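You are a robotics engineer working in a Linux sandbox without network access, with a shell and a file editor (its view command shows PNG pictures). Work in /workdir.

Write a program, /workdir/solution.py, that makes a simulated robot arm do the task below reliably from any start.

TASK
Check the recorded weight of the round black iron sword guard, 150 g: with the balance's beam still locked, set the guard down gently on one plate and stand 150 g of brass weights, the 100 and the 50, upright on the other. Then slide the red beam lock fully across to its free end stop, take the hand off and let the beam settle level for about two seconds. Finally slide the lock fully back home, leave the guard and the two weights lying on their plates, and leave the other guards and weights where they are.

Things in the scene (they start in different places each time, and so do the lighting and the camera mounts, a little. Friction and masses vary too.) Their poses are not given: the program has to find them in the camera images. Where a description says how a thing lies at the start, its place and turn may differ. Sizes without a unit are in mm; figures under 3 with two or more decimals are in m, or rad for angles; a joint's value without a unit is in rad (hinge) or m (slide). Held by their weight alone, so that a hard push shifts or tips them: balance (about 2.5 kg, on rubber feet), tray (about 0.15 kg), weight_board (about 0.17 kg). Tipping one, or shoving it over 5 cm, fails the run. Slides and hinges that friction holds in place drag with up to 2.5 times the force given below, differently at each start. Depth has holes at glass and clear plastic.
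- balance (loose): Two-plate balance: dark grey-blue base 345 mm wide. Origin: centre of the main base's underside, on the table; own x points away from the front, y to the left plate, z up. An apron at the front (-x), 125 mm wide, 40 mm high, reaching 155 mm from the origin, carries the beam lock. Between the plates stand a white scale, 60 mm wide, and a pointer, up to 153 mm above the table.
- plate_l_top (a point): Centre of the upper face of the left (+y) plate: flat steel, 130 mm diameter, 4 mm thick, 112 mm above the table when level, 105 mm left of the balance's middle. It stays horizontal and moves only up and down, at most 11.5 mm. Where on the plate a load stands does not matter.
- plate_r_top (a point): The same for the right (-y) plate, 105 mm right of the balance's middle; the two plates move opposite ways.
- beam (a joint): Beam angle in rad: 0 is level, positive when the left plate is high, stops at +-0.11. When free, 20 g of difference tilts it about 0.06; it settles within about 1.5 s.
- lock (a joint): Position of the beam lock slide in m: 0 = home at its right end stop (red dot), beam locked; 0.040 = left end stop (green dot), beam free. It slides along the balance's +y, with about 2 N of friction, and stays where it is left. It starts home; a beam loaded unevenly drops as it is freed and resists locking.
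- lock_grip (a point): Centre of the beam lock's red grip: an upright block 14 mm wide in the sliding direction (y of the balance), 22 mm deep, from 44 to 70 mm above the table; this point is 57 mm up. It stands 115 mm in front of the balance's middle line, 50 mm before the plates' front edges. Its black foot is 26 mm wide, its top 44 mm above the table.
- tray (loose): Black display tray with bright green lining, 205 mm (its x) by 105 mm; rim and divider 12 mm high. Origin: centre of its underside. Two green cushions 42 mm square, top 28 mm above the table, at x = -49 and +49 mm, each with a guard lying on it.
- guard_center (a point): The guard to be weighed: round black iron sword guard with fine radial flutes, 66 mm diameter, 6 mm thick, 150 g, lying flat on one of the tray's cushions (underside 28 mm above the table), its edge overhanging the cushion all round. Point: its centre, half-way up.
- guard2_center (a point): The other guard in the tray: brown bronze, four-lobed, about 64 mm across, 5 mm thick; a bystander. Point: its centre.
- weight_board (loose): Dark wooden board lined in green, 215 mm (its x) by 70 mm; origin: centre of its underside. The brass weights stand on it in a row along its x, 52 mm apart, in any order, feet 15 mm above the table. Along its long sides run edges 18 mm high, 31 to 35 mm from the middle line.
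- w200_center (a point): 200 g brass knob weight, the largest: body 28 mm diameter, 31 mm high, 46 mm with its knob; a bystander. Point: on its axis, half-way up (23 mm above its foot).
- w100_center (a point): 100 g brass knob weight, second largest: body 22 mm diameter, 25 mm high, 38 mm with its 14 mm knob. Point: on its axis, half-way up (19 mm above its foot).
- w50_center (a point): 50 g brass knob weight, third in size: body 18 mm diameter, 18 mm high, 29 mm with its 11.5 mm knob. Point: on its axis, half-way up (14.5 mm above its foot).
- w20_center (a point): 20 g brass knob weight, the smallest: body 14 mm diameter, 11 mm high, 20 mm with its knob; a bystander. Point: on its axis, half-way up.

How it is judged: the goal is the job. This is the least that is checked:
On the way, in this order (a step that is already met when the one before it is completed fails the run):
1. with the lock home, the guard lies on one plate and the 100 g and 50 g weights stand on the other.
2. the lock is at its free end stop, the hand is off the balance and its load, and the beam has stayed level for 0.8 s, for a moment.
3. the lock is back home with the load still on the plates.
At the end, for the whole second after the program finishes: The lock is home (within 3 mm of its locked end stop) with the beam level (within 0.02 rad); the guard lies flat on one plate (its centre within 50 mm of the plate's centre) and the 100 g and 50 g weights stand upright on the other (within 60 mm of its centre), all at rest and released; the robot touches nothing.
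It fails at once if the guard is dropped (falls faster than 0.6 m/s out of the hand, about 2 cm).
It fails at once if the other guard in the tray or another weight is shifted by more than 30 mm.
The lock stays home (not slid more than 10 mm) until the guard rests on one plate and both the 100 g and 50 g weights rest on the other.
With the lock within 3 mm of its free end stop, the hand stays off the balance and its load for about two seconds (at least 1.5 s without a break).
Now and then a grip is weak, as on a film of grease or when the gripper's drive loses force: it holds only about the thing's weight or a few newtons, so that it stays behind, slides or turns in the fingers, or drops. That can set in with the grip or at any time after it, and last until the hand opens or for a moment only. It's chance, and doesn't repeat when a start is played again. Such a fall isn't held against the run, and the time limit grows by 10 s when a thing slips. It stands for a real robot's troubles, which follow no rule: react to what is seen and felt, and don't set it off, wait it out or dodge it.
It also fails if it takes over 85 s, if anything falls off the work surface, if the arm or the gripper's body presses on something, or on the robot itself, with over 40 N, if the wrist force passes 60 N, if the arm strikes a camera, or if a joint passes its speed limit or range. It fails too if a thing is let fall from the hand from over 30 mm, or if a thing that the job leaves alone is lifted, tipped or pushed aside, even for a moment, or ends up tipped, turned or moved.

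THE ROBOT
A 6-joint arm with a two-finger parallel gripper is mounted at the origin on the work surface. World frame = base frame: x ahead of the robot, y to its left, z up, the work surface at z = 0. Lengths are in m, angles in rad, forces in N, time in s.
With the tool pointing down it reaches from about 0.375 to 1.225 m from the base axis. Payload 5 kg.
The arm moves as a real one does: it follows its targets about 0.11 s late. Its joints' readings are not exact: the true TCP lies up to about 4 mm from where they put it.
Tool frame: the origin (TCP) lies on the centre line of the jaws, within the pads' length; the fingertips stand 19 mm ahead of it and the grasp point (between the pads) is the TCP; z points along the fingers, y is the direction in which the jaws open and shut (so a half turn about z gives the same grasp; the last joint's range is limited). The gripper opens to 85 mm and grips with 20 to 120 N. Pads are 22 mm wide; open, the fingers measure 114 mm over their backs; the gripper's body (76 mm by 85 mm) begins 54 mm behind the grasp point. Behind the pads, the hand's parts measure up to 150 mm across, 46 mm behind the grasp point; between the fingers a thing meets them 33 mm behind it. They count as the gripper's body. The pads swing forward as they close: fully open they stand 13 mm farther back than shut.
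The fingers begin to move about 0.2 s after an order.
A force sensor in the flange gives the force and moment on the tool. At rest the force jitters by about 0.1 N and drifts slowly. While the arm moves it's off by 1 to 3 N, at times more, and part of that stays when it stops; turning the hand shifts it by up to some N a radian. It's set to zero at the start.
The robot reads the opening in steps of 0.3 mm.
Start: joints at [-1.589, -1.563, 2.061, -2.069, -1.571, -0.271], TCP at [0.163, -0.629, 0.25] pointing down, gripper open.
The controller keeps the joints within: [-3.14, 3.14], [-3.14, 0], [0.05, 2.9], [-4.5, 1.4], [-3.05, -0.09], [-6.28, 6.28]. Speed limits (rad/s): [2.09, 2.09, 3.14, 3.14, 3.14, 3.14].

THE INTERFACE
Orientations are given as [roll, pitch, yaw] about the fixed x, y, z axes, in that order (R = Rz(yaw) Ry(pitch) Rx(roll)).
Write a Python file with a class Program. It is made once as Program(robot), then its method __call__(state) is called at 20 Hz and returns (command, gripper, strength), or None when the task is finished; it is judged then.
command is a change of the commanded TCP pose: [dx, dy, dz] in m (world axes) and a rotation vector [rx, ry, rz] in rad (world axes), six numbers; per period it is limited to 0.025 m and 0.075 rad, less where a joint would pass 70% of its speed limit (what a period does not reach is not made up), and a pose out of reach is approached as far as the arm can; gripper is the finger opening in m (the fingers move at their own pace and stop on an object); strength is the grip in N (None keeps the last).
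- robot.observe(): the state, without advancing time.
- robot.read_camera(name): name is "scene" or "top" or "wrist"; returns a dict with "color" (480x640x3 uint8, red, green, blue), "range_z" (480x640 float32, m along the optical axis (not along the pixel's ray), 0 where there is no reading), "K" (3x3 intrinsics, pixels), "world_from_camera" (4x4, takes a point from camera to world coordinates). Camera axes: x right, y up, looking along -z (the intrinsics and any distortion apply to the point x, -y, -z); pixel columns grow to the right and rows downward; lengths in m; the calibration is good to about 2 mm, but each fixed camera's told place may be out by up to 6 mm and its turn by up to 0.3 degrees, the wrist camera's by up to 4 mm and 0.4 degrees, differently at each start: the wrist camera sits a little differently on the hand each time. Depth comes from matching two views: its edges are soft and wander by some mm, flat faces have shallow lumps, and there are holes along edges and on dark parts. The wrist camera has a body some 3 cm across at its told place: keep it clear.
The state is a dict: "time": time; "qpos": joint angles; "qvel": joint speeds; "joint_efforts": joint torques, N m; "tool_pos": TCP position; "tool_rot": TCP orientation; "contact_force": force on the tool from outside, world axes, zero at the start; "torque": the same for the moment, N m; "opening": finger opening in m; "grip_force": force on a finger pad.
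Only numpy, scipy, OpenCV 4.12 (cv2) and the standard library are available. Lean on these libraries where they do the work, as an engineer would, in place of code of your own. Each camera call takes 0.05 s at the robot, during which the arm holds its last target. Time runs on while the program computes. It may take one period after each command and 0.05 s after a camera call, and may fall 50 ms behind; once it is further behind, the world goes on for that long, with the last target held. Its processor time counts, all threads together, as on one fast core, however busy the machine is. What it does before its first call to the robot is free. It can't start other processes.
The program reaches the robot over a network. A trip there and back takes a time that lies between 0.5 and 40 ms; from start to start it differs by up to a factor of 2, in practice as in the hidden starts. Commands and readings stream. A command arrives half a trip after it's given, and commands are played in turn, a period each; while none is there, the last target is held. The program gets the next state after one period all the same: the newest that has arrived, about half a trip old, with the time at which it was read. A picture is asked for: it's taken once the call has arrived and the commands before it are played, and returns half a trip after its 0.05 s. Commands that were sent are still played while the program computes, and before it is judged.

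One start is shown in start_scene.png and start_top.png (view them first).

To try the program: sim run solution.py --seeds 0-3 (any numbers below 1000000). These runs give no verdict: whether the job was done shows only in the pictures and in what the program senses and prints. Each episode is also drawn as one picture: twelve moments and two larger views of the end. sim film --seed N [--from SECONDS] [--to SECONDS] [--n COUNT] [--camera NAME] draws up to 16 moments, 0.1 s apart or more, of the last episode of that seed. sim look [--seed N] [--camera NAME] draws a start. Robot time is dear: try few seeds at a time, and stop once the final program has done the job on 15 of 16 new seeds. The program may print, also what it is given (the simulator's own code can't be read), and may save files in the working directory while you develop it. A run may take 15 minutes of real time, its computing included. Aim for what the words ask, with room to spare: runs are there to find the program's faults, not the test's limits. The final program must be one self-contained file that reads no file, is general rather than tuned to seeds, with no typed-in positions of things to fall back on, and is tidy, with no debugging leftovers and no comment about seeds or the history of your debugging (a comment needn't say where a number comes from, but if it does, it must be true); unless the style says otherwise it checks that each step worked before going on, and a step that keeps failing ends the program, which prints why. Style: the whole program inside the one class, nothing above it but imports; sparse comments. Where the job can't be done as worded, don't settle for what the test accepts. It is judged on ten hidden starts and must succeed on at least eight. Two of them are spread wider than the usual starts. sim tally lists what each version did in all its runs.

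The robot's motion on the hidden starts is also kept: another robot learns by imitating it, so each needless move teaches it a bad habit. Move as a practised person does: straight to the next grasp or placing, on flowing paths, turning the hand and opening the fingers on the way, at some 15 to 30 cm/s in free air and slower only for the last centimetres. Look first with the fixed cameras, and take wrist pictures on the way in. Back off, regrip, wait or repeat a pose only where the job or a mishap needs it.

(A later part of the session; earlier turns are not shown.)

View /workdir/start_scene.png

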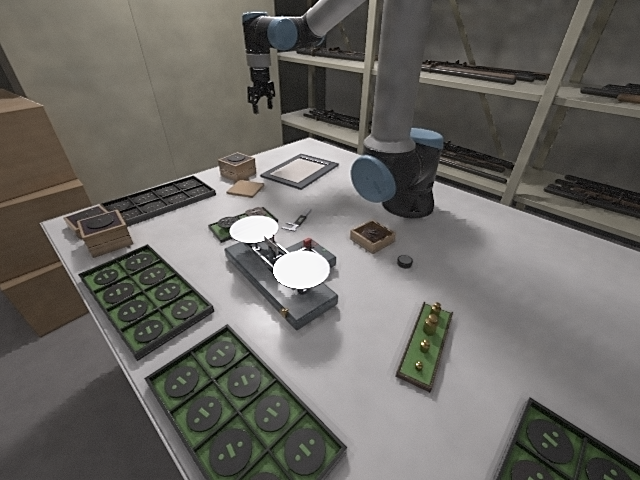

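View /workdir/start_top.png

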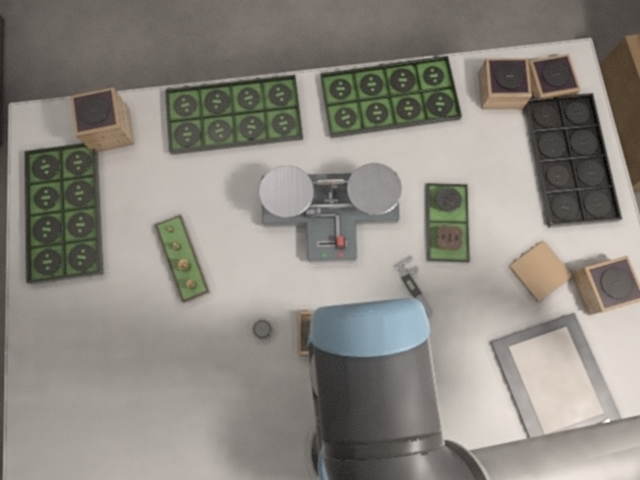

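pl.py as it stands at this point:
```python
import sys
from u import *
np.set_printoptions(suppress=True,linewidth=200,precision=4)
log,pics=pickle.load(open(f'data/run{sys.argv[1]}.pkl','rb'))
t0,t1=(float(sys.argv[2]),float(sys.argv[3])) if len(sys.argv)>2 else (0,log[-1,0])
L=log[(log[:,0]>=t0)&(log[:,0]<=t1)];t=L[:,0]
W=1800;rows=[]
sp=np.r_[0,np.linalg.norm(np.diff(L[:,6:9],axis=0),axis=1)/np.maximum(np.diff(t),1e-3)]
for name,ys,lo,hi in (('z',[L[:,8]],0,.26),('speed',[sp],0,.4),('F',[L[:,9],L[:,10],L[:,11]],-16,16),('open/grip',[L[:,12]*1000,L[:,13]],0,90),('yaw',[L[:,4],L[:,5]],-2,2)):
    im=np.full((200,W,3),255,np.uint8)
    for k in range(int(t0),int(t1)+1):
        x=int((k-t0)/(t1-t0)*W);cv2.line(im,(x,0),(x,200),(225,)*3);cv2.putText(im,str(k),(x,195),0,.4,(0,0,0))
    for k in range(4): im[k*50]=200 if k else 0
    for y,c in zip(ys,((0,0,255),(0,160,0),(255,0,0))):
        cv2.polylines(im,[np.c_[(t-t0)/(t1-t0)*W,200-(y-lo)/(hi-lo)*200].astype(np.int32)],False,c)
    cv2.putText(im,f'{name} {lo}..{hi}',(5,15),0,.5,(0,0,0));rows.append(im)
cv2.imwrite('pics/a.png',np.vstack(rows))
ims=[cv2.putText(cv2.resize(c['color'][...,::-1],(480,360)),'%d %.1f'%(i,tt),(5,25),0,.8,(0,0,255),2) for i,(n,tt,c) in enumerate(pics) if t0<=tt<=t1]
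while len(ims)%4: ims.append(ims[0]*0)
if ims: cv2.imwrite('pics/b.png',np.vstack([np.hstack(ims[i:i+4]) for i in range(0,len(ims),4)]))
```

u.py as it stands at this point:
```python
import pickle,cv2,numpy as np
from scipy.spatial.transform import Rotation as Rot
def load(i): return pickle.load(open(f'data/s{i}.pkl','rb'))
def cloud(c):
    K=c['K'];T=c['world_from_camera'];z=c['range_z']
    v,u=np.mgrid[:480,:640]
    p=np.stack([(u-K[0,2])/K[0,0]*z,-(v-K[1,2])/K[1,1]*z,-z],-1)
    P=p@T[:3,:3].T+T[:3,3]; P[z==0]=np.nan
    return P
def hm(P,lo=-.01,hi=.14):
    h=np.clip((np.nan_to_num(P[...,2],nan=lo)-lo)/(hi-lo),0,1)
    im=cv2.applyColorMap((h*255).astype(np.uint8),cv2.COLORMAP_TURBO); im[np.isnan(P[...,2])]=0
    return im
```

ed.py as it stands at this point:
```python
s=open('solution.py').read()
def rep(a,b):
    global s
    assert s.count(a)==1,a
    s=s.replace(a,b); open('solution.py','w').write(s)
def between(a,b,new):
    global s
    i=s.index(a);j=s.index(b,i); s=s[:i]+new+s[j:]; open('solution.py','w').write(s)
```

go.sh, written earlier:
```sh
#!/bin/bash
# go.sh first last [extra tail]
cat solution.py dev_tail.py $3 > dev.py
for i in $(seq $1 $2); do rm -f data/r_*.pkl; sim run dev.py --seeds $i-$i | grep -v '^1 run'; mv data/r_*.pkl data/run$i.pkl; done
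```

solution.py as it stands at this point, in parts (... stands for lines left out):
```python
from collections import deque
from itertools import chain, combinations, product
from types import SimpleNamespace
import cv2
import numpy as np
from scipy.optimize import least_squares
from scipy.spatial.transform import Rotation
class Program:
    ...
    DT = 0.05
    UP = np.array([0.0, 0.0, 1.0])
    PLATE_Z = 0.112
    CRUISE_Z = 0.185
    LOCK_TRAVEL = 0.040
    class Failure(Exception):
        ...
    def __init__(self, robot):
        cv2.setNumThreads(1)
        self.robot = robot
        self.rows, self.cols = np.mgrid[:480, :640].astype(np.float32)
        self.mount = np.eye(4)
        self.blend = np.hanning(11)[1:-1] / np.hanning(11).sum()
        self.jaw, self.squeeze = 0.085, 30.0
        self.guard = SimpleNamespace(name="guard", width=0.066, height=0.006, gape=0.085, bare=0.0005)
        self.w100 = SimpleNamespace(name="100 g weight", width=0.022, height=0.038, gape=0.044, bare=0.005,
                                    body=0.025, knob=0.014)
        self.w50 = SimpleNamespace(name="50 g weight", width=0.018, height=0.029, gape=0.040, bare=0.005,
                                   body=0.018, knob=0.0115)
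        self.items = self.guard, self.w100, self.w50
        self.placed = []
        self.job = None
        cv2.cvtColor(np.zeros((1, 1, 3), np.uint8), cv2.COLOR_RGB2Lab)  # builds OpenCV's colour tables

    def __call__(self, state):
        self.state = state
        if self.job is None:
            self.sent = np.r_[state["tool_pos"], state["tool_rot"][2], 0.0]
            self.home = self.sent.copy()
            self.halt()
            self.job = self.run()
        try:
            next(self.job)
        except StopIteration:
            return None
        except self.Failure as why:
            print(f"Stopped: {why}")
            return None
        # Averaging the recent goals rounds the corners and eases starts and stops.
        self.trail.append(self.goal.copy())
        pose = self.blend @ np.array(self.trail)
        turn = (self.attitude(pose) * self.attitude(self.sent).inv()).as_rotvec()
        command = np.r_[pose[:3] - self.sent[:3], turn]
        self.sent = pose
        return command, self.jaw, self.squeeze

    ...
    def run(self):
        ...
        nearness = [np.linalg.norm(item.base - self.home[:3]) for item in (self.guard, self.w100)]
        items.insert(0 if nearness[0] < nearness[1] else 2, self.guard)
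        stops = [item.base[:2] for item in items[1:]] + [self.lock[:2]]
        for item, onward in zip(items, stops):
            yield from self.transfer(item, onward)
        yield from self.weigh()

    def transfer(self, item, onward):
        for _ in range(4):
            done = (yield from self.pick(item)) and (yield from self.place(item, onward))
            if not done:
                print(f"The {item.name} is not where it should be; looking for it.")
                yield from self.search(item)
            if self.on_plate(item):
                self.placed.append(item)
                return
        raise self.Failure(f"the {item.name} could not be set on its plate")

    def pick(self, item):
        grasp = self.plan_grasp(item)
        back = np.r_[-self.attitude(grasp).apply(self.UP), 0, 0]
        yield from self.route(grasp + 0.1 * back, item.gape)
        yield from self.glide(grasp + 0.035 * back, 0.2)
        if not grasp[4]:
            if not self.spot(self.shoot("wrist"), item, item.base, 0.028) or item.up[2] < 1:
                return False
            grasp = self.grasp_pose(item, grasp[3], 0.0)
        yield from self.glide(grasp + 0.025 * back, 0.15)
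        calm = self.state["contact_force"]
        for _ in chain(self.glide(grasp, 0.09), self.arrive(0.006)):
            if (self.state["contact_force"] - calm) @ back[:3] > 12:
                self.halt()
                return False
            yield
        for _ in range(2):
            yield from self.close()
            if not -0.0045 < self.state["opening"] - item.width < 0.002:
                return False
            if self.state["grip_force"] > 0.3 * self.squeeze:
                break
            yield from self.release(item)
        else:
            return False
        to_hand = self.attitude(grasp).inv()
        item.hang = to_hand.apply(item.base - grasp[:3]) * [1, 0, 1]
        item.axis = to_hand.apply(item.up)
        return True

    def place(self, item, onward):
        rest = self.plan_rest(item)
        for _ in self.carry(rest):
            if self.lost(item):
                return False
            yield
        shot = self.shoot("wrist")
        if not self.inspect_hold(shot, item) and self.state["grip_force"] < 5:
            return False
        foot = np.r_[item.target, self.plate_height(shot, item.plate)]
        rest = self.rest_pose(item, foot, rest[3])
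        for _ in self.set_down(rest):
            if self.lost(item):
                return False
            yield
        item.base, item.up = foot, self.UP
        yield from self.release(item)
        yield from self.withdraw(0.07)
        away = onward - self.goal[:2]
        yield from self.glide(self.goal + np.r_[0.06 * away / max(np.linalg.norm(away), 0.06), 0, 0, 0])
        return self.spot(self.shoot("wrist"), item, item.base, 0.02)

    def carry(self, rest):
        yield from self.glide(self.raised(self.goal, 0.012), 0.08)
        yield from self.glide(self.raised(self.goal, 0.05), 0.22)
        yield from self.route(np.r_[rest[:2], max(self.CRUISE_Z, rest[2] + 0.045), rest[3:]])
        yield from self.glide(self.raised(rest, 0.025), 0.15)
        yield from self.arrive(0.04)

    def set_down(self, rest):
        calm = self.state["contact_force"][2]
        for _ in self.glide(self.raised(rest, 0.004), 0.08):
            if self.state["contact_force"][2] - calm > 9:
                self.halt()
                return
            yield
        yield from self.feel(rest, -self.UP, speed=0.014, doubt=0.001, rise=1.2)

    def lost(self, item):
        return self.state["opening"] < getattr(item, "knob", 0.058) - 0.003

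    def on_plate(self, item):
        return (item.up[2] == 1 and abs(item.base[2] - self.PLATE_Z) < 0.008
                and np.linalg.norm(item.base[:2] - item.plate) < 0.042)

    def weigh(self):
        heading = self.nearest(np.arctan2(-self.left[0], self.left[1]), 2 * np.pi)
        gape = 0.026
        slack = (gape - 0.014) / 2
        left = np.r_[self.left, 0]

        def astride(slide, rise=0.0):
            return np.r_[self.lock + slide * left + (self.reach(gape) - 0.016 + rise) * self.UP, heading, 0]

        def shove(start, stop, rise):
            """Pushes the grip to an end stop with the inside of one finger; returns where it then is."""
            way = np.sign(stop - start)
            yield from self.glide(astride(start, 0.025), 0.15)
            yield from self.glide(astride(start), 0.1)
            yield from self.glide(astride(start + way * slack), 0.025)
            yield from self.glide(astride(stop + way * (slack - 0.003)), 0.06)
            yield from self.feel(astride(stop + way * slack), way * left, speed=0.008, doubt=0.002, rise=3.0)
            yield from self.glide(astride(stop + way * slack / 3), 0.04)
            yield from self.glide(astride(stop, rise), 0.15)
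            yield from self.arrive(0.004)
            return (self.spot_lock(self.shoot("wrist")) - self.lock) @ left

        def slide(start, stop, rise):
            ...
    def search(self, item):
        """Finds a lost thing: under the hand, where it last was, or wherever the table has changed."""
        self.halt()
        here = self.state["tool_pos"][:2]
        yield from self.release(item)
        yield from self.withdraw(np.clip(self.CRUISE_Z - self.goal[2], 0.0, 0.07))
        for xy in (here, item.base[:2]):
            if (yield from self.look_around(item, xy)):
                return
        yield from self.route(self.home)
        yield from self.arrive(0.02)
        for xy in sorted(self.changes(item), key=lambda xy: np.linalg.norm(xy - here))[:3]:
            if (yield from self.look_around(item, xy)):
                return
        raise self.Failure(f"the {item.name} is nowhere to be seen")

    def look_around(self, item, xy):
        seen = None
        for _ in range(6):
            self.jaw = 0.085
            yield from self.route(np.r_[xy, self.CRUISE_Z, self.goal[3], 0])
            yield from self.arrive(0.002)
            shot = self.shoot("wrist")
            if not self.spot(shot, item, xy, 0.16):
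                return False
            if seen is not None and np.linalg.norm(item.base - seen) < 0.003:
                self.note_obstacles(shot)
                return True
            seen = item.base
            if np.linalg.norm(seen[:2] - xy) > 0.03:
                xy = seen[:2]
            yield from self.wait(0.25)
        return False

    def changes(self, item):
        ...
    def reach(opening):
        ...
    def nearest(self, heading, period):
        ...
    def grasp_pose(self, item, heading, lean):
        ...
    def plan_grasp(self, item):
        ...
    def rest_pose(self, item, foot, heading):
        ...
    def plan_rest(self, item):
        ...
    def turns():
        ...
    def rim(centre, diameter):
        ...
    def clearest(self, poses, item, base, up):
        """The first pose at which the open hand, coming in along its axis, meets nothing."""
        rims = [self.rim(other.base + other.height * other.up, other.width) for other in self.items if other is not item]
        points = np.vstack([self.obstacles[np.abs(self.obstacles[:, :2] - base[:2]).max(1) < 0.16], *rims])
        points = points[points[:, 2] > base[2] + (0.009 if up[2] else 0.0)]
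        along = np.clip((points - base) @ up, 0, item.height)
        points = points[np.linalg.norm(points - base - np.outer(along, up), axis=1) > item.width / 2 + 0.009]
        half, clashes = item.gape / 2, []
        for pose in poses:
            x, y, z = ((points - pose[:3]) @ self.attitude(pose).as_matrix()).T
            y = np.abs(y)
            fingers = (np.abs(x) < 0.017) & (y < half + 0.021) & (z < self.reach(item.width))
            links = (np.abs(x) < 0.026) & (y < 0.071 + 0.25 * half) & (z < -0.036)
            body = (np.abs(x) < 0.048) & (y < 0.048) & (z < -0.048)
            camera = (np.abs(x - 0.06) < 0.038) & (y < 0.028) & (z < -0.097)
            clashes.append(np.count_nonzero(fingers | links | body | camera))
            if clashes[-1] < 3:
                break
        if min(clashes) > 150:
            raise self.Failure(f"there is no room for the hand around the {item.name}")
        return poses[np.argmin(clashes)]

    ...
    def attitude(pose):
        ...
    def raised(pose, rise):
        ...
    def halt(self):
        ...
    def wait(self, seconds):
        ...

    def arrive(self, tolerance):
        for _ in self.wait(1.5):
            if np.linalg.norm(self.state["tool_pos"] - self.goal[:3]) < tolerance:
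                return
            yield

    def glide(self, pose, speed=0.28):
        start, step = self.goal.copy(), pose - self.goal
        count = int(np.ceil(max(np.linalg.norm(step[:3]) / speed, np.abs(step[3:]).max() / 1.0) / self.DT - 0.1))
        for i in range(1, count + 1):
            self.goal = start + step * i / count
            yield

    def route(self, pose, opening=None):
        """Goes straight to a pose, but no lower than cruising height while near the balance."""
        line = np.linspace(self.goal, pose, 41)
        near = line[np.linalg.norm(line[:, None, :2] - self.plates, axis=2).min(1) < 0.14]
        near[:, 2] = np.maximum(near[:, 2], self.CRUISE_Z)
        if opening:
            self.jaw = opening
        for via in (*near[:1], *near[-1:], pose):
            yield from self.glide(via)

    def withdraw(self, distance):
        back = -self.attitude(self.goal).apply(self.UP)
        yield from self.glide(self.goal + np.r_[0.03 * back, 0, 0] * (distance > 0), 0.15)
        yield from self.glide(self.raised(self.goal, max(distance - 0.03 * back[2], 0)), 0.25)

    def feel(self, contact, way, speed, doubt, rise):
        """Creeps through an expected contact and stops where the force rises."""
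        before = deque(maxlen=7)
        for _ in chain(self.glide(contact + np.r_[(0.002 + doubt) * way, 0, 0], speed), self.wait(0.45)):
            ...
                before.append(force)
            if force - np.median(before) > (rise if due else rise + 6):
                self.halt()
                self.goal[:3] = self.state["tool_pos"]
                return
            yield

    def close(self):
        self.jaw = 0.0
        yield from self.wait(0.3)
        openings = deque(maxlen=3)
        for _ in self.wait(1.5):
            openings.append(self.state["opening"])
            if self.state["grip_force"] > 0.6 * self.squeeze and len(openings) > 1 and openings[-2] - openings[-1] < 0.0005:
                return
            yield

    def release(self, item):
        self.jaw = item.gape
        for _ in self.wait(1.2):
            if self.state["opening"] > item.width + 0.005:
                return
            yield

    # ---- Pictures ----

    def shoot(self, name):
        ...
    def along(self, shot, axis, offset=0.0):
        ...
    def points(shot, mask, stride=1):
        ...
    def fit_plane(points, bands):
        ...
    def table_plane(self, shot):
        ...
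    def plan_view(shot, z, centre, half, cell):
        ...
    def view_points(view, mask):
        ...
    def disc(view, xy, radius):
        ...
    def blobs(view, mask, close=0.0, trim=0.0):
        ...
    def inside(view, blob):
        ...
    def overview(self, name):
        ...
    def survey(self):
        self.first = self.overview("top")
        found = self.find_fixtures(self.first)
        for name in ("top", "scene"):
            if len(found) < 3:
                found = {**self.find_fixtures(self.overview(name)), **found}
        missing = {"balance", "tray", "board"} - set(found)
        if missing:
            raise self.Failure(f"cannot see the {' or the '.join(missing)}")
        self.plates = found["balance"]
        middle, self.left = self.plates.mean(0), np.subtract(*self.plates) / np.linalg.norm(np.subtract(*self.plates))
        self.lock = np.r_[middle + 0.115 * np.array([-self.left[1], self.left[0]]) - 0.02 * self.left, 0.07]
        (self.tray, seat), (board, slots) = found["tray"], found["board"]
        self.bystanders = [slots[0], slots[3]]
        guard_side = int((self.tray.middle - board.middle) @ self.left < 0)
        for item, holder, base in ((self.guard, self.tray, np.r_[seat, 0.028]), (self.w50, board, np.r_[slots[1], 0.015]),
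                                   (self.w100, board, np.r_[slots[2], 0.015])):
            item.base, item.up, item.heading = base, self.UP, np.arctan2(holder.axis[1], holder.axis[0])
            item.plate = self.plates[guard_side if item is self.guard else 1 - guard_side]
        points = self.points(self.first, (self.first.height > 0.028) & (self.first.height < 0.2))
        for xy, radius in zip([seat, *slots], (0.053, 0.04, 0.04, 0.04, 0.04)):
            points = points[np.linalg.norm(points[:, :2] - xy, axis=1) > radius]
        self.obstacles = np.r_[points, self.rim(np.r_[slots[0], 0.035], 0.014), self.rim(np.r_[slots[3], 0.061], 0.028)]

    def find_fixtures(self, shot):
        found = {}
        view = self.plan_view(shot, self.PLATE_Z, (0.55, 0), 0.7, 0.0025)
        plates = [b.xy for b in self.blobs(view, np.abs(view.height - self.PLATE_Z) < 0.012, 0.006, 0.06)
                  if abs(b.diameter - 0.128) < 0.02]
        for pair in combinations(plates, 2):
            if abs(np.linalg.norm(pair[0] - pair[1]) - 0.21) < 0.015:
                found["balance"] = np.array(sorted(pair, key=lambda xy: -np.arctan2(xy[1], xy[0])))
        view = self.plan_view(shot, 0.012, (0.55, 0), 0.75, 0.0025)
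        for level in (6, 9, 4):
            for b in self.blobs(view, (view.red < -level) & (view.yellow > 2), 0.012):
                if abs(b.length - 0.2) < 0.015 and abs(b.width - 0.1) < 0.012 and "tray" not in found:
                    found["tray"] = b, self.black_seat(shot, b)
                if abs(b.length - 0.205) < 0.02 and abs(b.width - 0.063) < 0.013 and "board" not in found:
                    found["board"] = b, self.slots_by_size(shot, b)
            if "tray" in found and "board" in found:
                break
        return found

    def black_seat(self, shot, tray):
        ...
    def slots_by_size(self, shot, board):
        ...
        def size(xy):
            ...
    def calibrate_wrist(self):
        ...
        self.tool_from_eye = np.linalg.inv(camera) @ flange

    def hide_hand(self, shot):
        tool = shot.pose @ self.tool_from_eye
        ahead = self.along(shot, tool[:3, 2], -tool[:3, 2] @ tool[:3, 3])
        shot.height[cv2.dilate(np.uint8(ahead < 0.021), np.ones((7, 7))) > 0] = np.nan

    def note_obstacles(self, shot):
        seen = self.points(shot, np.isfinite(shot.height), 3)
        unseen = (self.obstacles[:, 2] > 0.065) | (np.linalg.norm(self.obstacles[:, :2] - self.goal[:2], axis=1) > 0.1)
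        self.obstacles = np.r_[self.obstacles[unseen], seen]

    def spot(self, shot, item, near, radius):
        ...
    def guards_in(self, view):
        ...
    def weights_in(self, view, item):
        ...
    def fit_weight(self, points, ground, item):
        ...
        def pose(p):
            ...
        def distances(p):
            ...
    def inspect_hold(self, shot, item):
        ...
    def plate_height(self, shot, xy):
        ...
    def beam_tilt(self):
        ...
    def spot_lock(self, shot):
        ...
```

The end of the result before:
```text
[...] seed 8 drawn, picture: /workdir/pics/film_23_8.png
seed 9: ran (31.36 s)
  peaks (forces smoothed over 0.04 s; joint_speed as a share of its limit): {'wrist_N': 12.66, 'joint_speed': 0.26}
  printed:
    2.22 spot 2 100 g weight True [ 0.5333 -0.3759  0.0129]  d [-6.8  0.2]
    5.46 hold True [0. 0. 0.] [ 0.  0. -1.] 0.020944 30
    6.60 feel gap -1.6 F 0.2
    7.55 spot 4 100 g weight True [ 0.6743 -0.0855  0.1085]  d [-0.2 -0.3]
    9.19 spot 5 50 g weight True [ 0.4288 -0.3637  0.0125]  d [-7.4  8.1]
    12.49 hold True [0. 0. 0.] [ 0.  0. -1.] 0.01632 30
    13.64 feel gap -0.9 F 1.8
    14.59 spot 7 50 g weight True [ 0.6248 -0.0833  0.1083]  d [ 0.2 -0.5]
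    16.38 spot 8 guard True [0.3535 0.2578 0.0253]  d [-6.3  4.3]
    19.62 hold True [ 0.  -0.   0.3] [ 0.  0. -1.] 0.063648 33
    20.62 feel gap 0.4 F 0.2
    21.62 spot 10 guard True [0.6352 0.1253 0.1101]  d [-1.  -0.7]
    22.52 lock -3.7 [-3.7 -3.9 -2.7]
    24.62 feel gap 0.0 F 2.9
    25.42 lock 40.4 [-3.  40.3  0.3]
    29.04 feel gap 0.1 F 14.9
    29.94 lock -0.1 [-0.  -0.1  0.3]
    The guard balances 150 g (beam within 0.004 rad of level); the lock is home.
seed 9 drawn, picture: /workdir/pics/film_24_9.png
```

```bash
cd /workdir; python3 pl.py 8 1.5 9; python3 - <<'E'
from u import *
np.set_printoptions(suppress=True,linewidth=200,precision=4)
log,pics=pickle.load(open('data/run8.pkl','rb'))
print(log[(log[:,0]>2.8)&(log[:,0]<4.4)][:,[0,8,11,12,13]])
from solution import Program
class Rb:
    def __init__(s,d): s.d=d
    def read_camera(s,n): return s.d[n]
for i in (5,7,8):
    d=load(i);p=Program(Rb(d));p(d['st']);o=p.obstacles
    for xy in p.plates: print(i,np.percentile(o[np.linalg.norm(o[:,:2]-xy,axis=1)<.055,2],[1,50,99,100]))
    q=o[(np.linalg.norm(o[:,:2]-p.plates.mean(0),axis=1)<.05)&(o[:,2]>.13)];print(((q[:,:2]-p.plates.mean(0))@np.array([p.left[1],-p.left[0]])).mean(),q[:,2].max())
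E
```

View /workdir/pics/a.png

```text
[[ 2.8083  0.0375 -0.043   0.0441  0.    ]
 [ 2.8583  0.037   0.5191  0.0441  0.    ]
 [ 2.9083  0.0368 -0.103   0.0435  0.    ]
 [ 2.9583  0.0368  0.0358  0.037   0.    ]
 [ 3.0083  0.0367  0.3291  0.0294  0.    ]
 [ 3.0583  0.0367  0.19    0.022   0.7541]
 [ 3.1083  0.0368  3.0537  0.0209 29.7248]
 [ 3.1583  0.0368  3.4251  0.0209 29.7312]
 [ 3.2083  0.0368  3.5699  0.0209 29.73  ]
 [ 3.2583  0.0368  2.2768  0.0209 29.557 ]
 [ 3.3083  0.0369 -0.3371  0.0212 15.4652]
 [ 3.3583  0.037  -0.6286  0.0218  3.4677]
 [ 3.4083  0.0375 -0.2972  0.0218  3.4012]
 [ 3.4583  0.0387 -1.131   0.0218  3.2631]
 [ 3.5083  0.0407 -1.5224  0.0218  3.0123]
 [ 3.5583  0.0439 -1.6404  0.0218  2.6006]
 [ 3.6083  0.0486 -0.9674  0.0218  1.9684]
 [ 3.6583  0.0547 -0.8066  0.0218  2.0121]
 [ 3.7083  0.0621 -0.2264  0.0174  0.    ]
 [ 3.7583  0.0703 -0.4667  0.0133  3.3398]
 [ 3.8083  0.0788 -1.11    0.0068  0.    ]
 [ 3.8583  0.0871 -0.7366  0.0005  0.    ]
 [ 3.9083  0.0943  1.2722  0.      0.    ]
 [ 3.9583  0.0986  1.1141  0.      0.    ]
 [ 4.0083  0.1005  0.5489  0.      0.    ]
 [ 4.0583  0.1012 -0.6491  0.0005  0.    ]
 [ 4.1083  0.1014 -0.446   0.0071  0.    ]
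 [ 4.1583  0.1015 -0.4421  0.0147  0.    ]
 [ 4.2083  0.1015 -0.717   0.022   0.    ]
 [ 4.2583  0.1015 -0.4013  0.0296  0.    ]
 [ 4.3083  0.1015 -0.1143  0.037   0.    ]
 [ 4.3583  0.1015 -0.7263  0.0432  0.    ]]
5 [0.0436 0.1138 0.1209 0.1243]
5 [0.0435 0.1146 0.1209 0.1231]
0.011947414100954056 0.1350921102281728
7 [0.0369 0.1124 0.1192 0.122 ]
7 [0.04   0.1132 0.1211 0.1244]
<stdin>:12: RuntimeWarning: Mean of empty slice.
numpy/_core/_methods.py:144: RuntimeWarning: invalid value encountered in scalar divide
  ret = ret.dtype.type(ret / rcount)
Traceback (most recent call last):
  File "<stdin>", line 12, in <module>
ValueError: zero-size array to reduction operation maximum which has no identity
```

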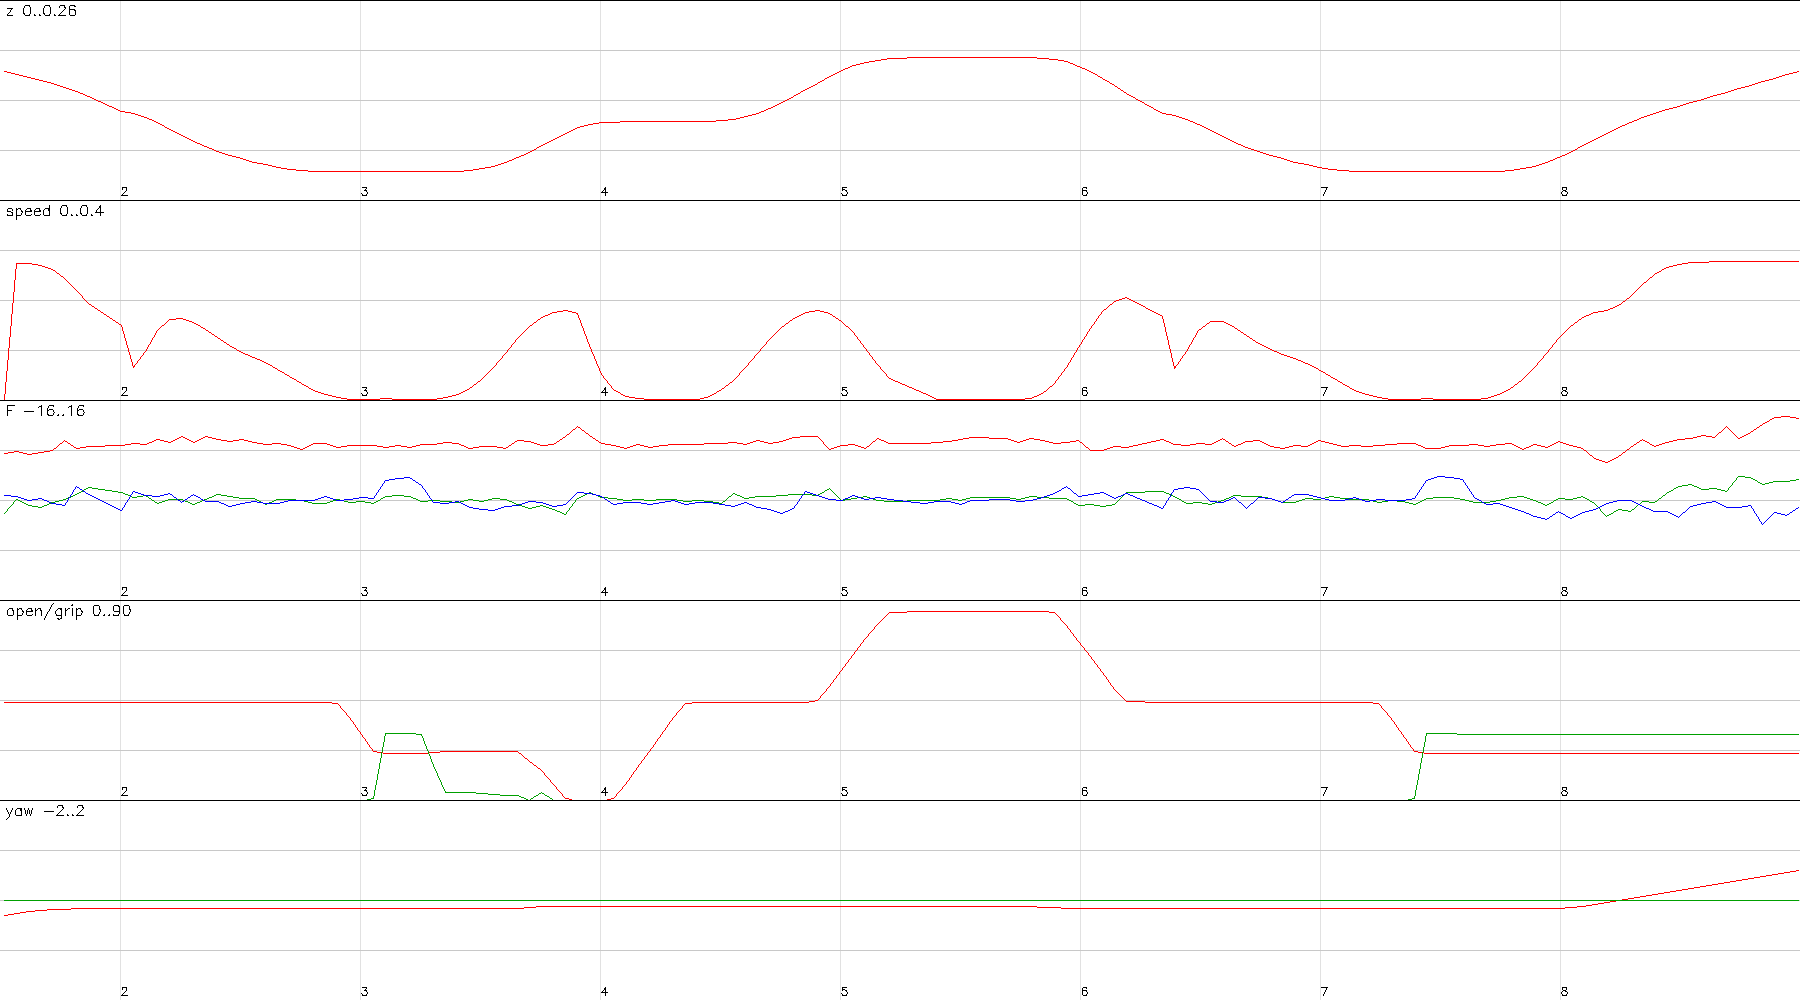

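```bash
cd /workdir; python3 - <<'E'
from ed import *
between("    def transfer(","    def set_down(",'''    def transfer(self, item, onward):
        for _ in range(5):
            held = yield from self.pick(item)
            if not (held and (yield from self.place(item, onward))):
                self.halt()
                yield from self.release(item, item.gape - 0.003)
                if held and item.base[2] < 0.1 and np.linalg.norm(self.goal[:2] - item.base[:2]) < 0.03:
                    print(f"The {item.name} slipped as it was lifted; trying again.")
                    continue
                print(f"The {item.name} is not where it should be; looking for it.")
                yield from self.search(item)
            if self.on_plate(item):
                self.placed.append(item)
                return
        raise self.Failure(f"the {item.name} could not be set on its plate")

    def pick(self, item):
        grasp = self.plan_grasp(item)
        back = np.r_[-self.attitude(grasp).apply(self.UP), 0, 0]
        yield from self.route(grasp + 0.1 * back, item.gape)
        yield from self.glide(grasp + 0.035 * back, 0.2)
        if not grasp[4]:
            if not self.spot(self.shoot("wrist"), item, item.base, 0.028) or item.up[2] < 1:
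                return False
            grasp = self.grasp_pose(item, grasp[3], 0.0)
        to_hand = self.attitude(grasp).inv()
        item.hang = to_hand.apply(item.base - grasp[:3]) * [1, 0, 1]
        item.axis = to_hand.apply(item.up)
        yield from self.glide(grasp + 0.025 * back, 0.15)
        if not (yield from self.lower(chain(self.glide(grasp, 0.09), self.arrive(0.006)))):
            return False
        for _ in range(3):
            yield from self.close()
            if not self.gripping(item):
                return False
            if (yield from self.lift(grasp)):
                self.clutter = None
                return True
            yield from self.wait(0.15)
            if not self.gripping(item):
                return True
            print(f"The grip on the {item.name} is weak; setting it back to grip again.")
            if not (yield from self.lower(chain(self.glide(grasp, 0.06), self.arrive(0.001)))):
                return False
            yield from self.release(item)
        return False

    def lift(self, grasp):
        """Lifts straight up; halts and says so if the grip gives way."""
        for _ in chain(self.glide(self.raised(grasp, 0.012), 0.08), self.glide(self.raised(grasp, 0.05), 0.22)):
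            if self.state["grip_force"] < 0.3 * self.squeeze:
                self.halt()
                return False
            yield
        return True

    def lower(self, motion):
        """Runs a downward motion; halts and says so if the hand meets something."""
        calm = self.state["contact_force"][2]
        for _ in motion:
            if self.state["contact_force"][2] - calm > 10:
                self.halt()
                return False
            yield
        return True

    def place(self, item, onward):
        rest = self.plan_rest(item)
        for _ in self.carry(rest):
            if self.lost(item):
                return False
            yield
        shot = self.shoot("wrist")
        if not self.inspect_hold(shot, item) and self.state["grip_force"] < 1:
            return False
        foot = np.r_[item.target, self.plate_height(shot, item.plate)]
        for _ in self.set_down(self.rest_pose(item, foot, rest[3])):
            if self.lost(item):
                return False
            yield
        item.base, item.up = foot, self.UP
        yield from self.release(item)
        yield from self.withdraw(0.07)
        away = onward - self.goal[:2]
        yield from self.glide(np.r_[self.goal[:2] + 0.06 * away / max(np.linalg.norm(away), 0.06), self.goal[2:4], 0])
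        return self.spot(self.shoot("wrist"), item, item.base, 0.02)

    def carry(self, rest):
        yield from self.route(np.r_[rest[:2], max(self.CRUISE_Z, rest[2] + 0.045), rest[3:]])
        yield from self.glide(self.raised(rest, 0.025), 0.15)
        yield from self.arrive(0.04)

''')
between("    def set_down(","    def lost(",'''    def set_down(self, rest):
        if (yield from self.lower(self.glide(self.raised(rest, 0.004), 0.08))):
            yield from self.feel(rest, -self.UP, speed=0.014, doubt=0.001, rise=1.2)

    def gripping(self, item):
        return -0.0045 < self.state["opening"] - item.width < 0.002

''')
rep("speed=0.008, doubt","speed=0.006, doubt")
rep("(slack - 0.003)","(slack - 0.0025)")
rep('''        self.halt()
        here = self.state["tool_pos"][:2]
        yield from self.release(item)
''','''        here = self.state["tool_pos"][:2]
''')
rep('''    def release(self, item):
        self.jaw = item.gape
        for _ in self.wait(1.2):
            if self.state["opening"] > item.width + 0.005:''','''    def release(self, item, opening=0.0):
        self.jaw = item.gape
        for _ in self.wait(1.2):
            if self.state["opening"] > max(opening, item.width + 0.005):''')
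between("    def close(","    def release(",'''    def close(self):
        self.jaw = 0.0
        yield from self.wait(0.25)
        for _ in self.wait(0.8):
            before = self.state["opening"]
            yield
            if self.state["grip_force"] > 0.6 * self.squeeze and before - self.state["opening"] < 0.0005:
                return

''')
rep("                self.note_obstacles(shot)\n","                self.clutter = self.points(shot, np.isfinite(shot.height), 3)\n")
between("    def note_obstacles(","    def spot(","")
rep("        self.placed = []\n","        self.placed = []\n        self.clutter = None\n")
rep("np.ones((7, 7))) > 0] = np.nan","np.ones((11, 11))) > 0] = np.nan")
between("        self.obstacles = np.r_[points,","    def find_fixtures",'''        points = points[(points[:, 2] < 0.1) | (np.linalg.norm(points[:, :2] - middle, axis=1) > 0.2)]
        rims = [(slots[0], 0.035, 0.014), (slots[3], 0.061, 0.028), (middle, 0.153, 0.06),
                *((xy, self.PLATE_Z, diameter) for xy in self.plates for diameter in (0.14, 0.13, 0.11, 0.07))]
        self.obstacles = np.vstack([points, *(self.rim(np.r_[xy, z], diameter) for xy, z, diameter in rims)])

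''')
between("        rims = [self.rim(other","        if min(clashes)",'''        points = np.vstack([self.obstacles, *(self.rim(other.base + other.height * other.up, other.width)
                                              for other in self.items if other is not item)])
        if self.clutter is not None:
            points = np.r_[points[np.linalg.norm(points - base, axis=1) > 0.065], self.clutter]
        points = points[np.abs(points[:, :2] - base[:2]).max(1) < 0.2]
        along = np.clip((points - base) @ up, 0, item.height)
        points = points[np.linalg.norm(points - base - np.outer(along, up), axis=1) > item.width / 2 + 0.009]
        proud = points[:, 2] > base[2] + (0.006 if up[2] else -0.005)
        half, clashes = item.gape / 2, []
        for pose in poses:
            axes = self.attitude(pose).as_matrix()
            x, y, z = ((points - pose[:3]) @ axes).T
            y = np.abs(y)
            fingers = (np.abs(x) < 0.016) & (y < half + 0.018) & (z < self.reach(item.width)) & proud
            links = (np.abs(x) < 0.026) & (y < 0.071 + 0.25 * half) & (z < -0.036)
            body = (np.abs(x) < 0.046) & (y < 0.048) & (z < -0.05)
            camera = (np.abs(x - 0.06) < 0.038) & (y < 0.028) & (z < -0.097)
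            cramped = np.linalg.norm(pose[:2] - 0.28 * axes[:2, 2]) < 0.27
            clashes.append(np.count_nonzero(fingers | links | body | camera) + 100 * cramped)
            if clashes[-1] < 3:
                break
''')
between("    def glide(","    def withdraw(",'''    def glide(self, pose, speed=0.28):
        start, step = self.goal.copy(), pose - self.goal
        swing = 0.28 * (abs(step[4]) + abs(step[3]) * np.sin(max(abs(start[4]), abs(pose[4]))))
        seconds = max((np.linalg.norm(step[:3]) + swing) / speed, abs(step[3]) / 1.0)
        count = int(np.ceil(seconds / self.DT - 0.1))
        for i in range(1, count + 1):
            self.goal = start + step * i / count
            yield

    def route(self, pose, opening=None):
        """Goes straight to a pose, but no lower than cruising height near the balance or with the hand leant."""
        line = np.linspace(self.goal, pose, 41)
        leant = np.abs(line[:, 4]).max() > 0.2
        near = line[leant | (np.linalg.norm(line[:, None, :2] - self.plates, axis=2).min(1) < 0.14)]
        near[:, 2] = np.maximum(near[:, 2], self.CRUISE_Z + 0.02 * leant)
        if opening:
            self.jaw = opening
        for via in (*near[:1], *near[-1:], pose):
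            yield from self.glide(via)

''')
E
cat > inj.py <<'E'

Dev=Program
class Program(Dev):
    PLAN=__PLAN__
    def place(s,item,onward):
        s.cur=item; return (yield from Dev.place(s,item,onward))
    def carry(s,rest):
        d=s.PLAN.pop(s.cur.name,None); p0=s.state['tool_pos'].copy(); t=None
        for _ in Dev.carry(s,rest):
            if d is not None and t is None and np.linalg.norm(s.state['tool_pos']-p0)>d:
                t=s.state['time']; s.jaw=s.cur.width+.004; s.say('INJECT',s.state['tool_pos'])
            if t and s.state['time']>t+.14: s.jaw=0.
            yield
        s.jaw=0.
E
sed "s/__PLAN__/{'100 g weight':.05,'guard':.04}/" inj.py > inj1.py; ./go.sh 6 6 inj1.py
```

```text
seed 6: ran (50.33 s)
  peaks (forces smoothed over 0.04 s; joint_speed as a share of its limit): {'wrist_N': 12.4, 'joint_speed': 0.39}
  printed:
    2.12 spot 2 100 g weight True [ 0.488  -0.3528  0.0123]  d [-0.6  7.2]
    4.16 INJECT [ 0.4964 -0.3353  0.0911]
    The 100 g weight is not where it should be; looking for it.
    5.71 spot 3 100 g weight True [ 0.5489 -0.2247  0.0079] [0.4262 0.9046 0.    ] d [-19.6 -45.6]
    6.75 spot 4 100 g weight True [ 0.5499 -0.2243  0.0081] [0.4118 0.9113 0.    ] d [1.  0.4]
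    6.75 clearest 100 g weight 5 [ 0.5586 -0.2051  0.0211 -1.9952 -0.4363]
    14.34 hold True [0. 0. 0.] [-0.91 -0.   -0.42] 0.020672 30
    15.39 feel gap -0.3 F 6.9
    17.49 spot 6 100 g weight True [ 0.6232 -0.0013  0.1085]  d [-2.2  1. ]
    19.14 spot 7 50 g weight True [ 0.4365 -0.3564  0.0121]  d [0.  3.5]
    20.78 clearest 50 g weight 1 [ 0.6069 -0.0487  0.1363 -3.3161 -0.    ]
    22.43 hold True [0. 0. 0.] [ 0.  0. -1.] 0.01632 30
    23.57 feel gap -1.5 F 2.0
    24.52 spot 9 50 g weight True [ 0.6073 -0.0479  0.108 ]  d [0.4 0.8]
    26.62 spot 10 guard True [0.4275 0.435  0.0248]  d [3.  6.4]
    28.62 INJECT [0.4343 0.4262 0.0858]
    The guard is not where it should be; looking for it.
    30.32 spot 11 guard True [0.4876 0.3549 0.0065] [-0.0554 -0.2727  0.9605] d [-45.   55.3]
    31.42 spot 12 guard True [0.4876 0.3541 0.0056] [-0.0535 -0.2716  0.9609] d [ 0.  -0.8]
    37.41 hold True [ 0.  -0.   0.5] [ 0.  0. -1.] 0.063648 33
    38.40 feel gap 0.4 F 0.9
    39.40 spot 14 guard True [0.6226 0.1834 0.1088]  d [-0.2  0.2]
    41.29 lock 2.4 [ 3.1  2.3 -3.3]
    43.54 feel gap -0.5 F 11.2
    44.39 lock 40.3 [ 1.5 40.3  0.5]
    48.02 feel gap 0.4 F 7.3
    48.92 lock 0.0 [0.1 0.  0.3]
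    The guard balances 150 g (beam within 0.006 rad of level); the lock is home.
seed 6 drawn, picture: /workdir/pics/film_25_6.png
```

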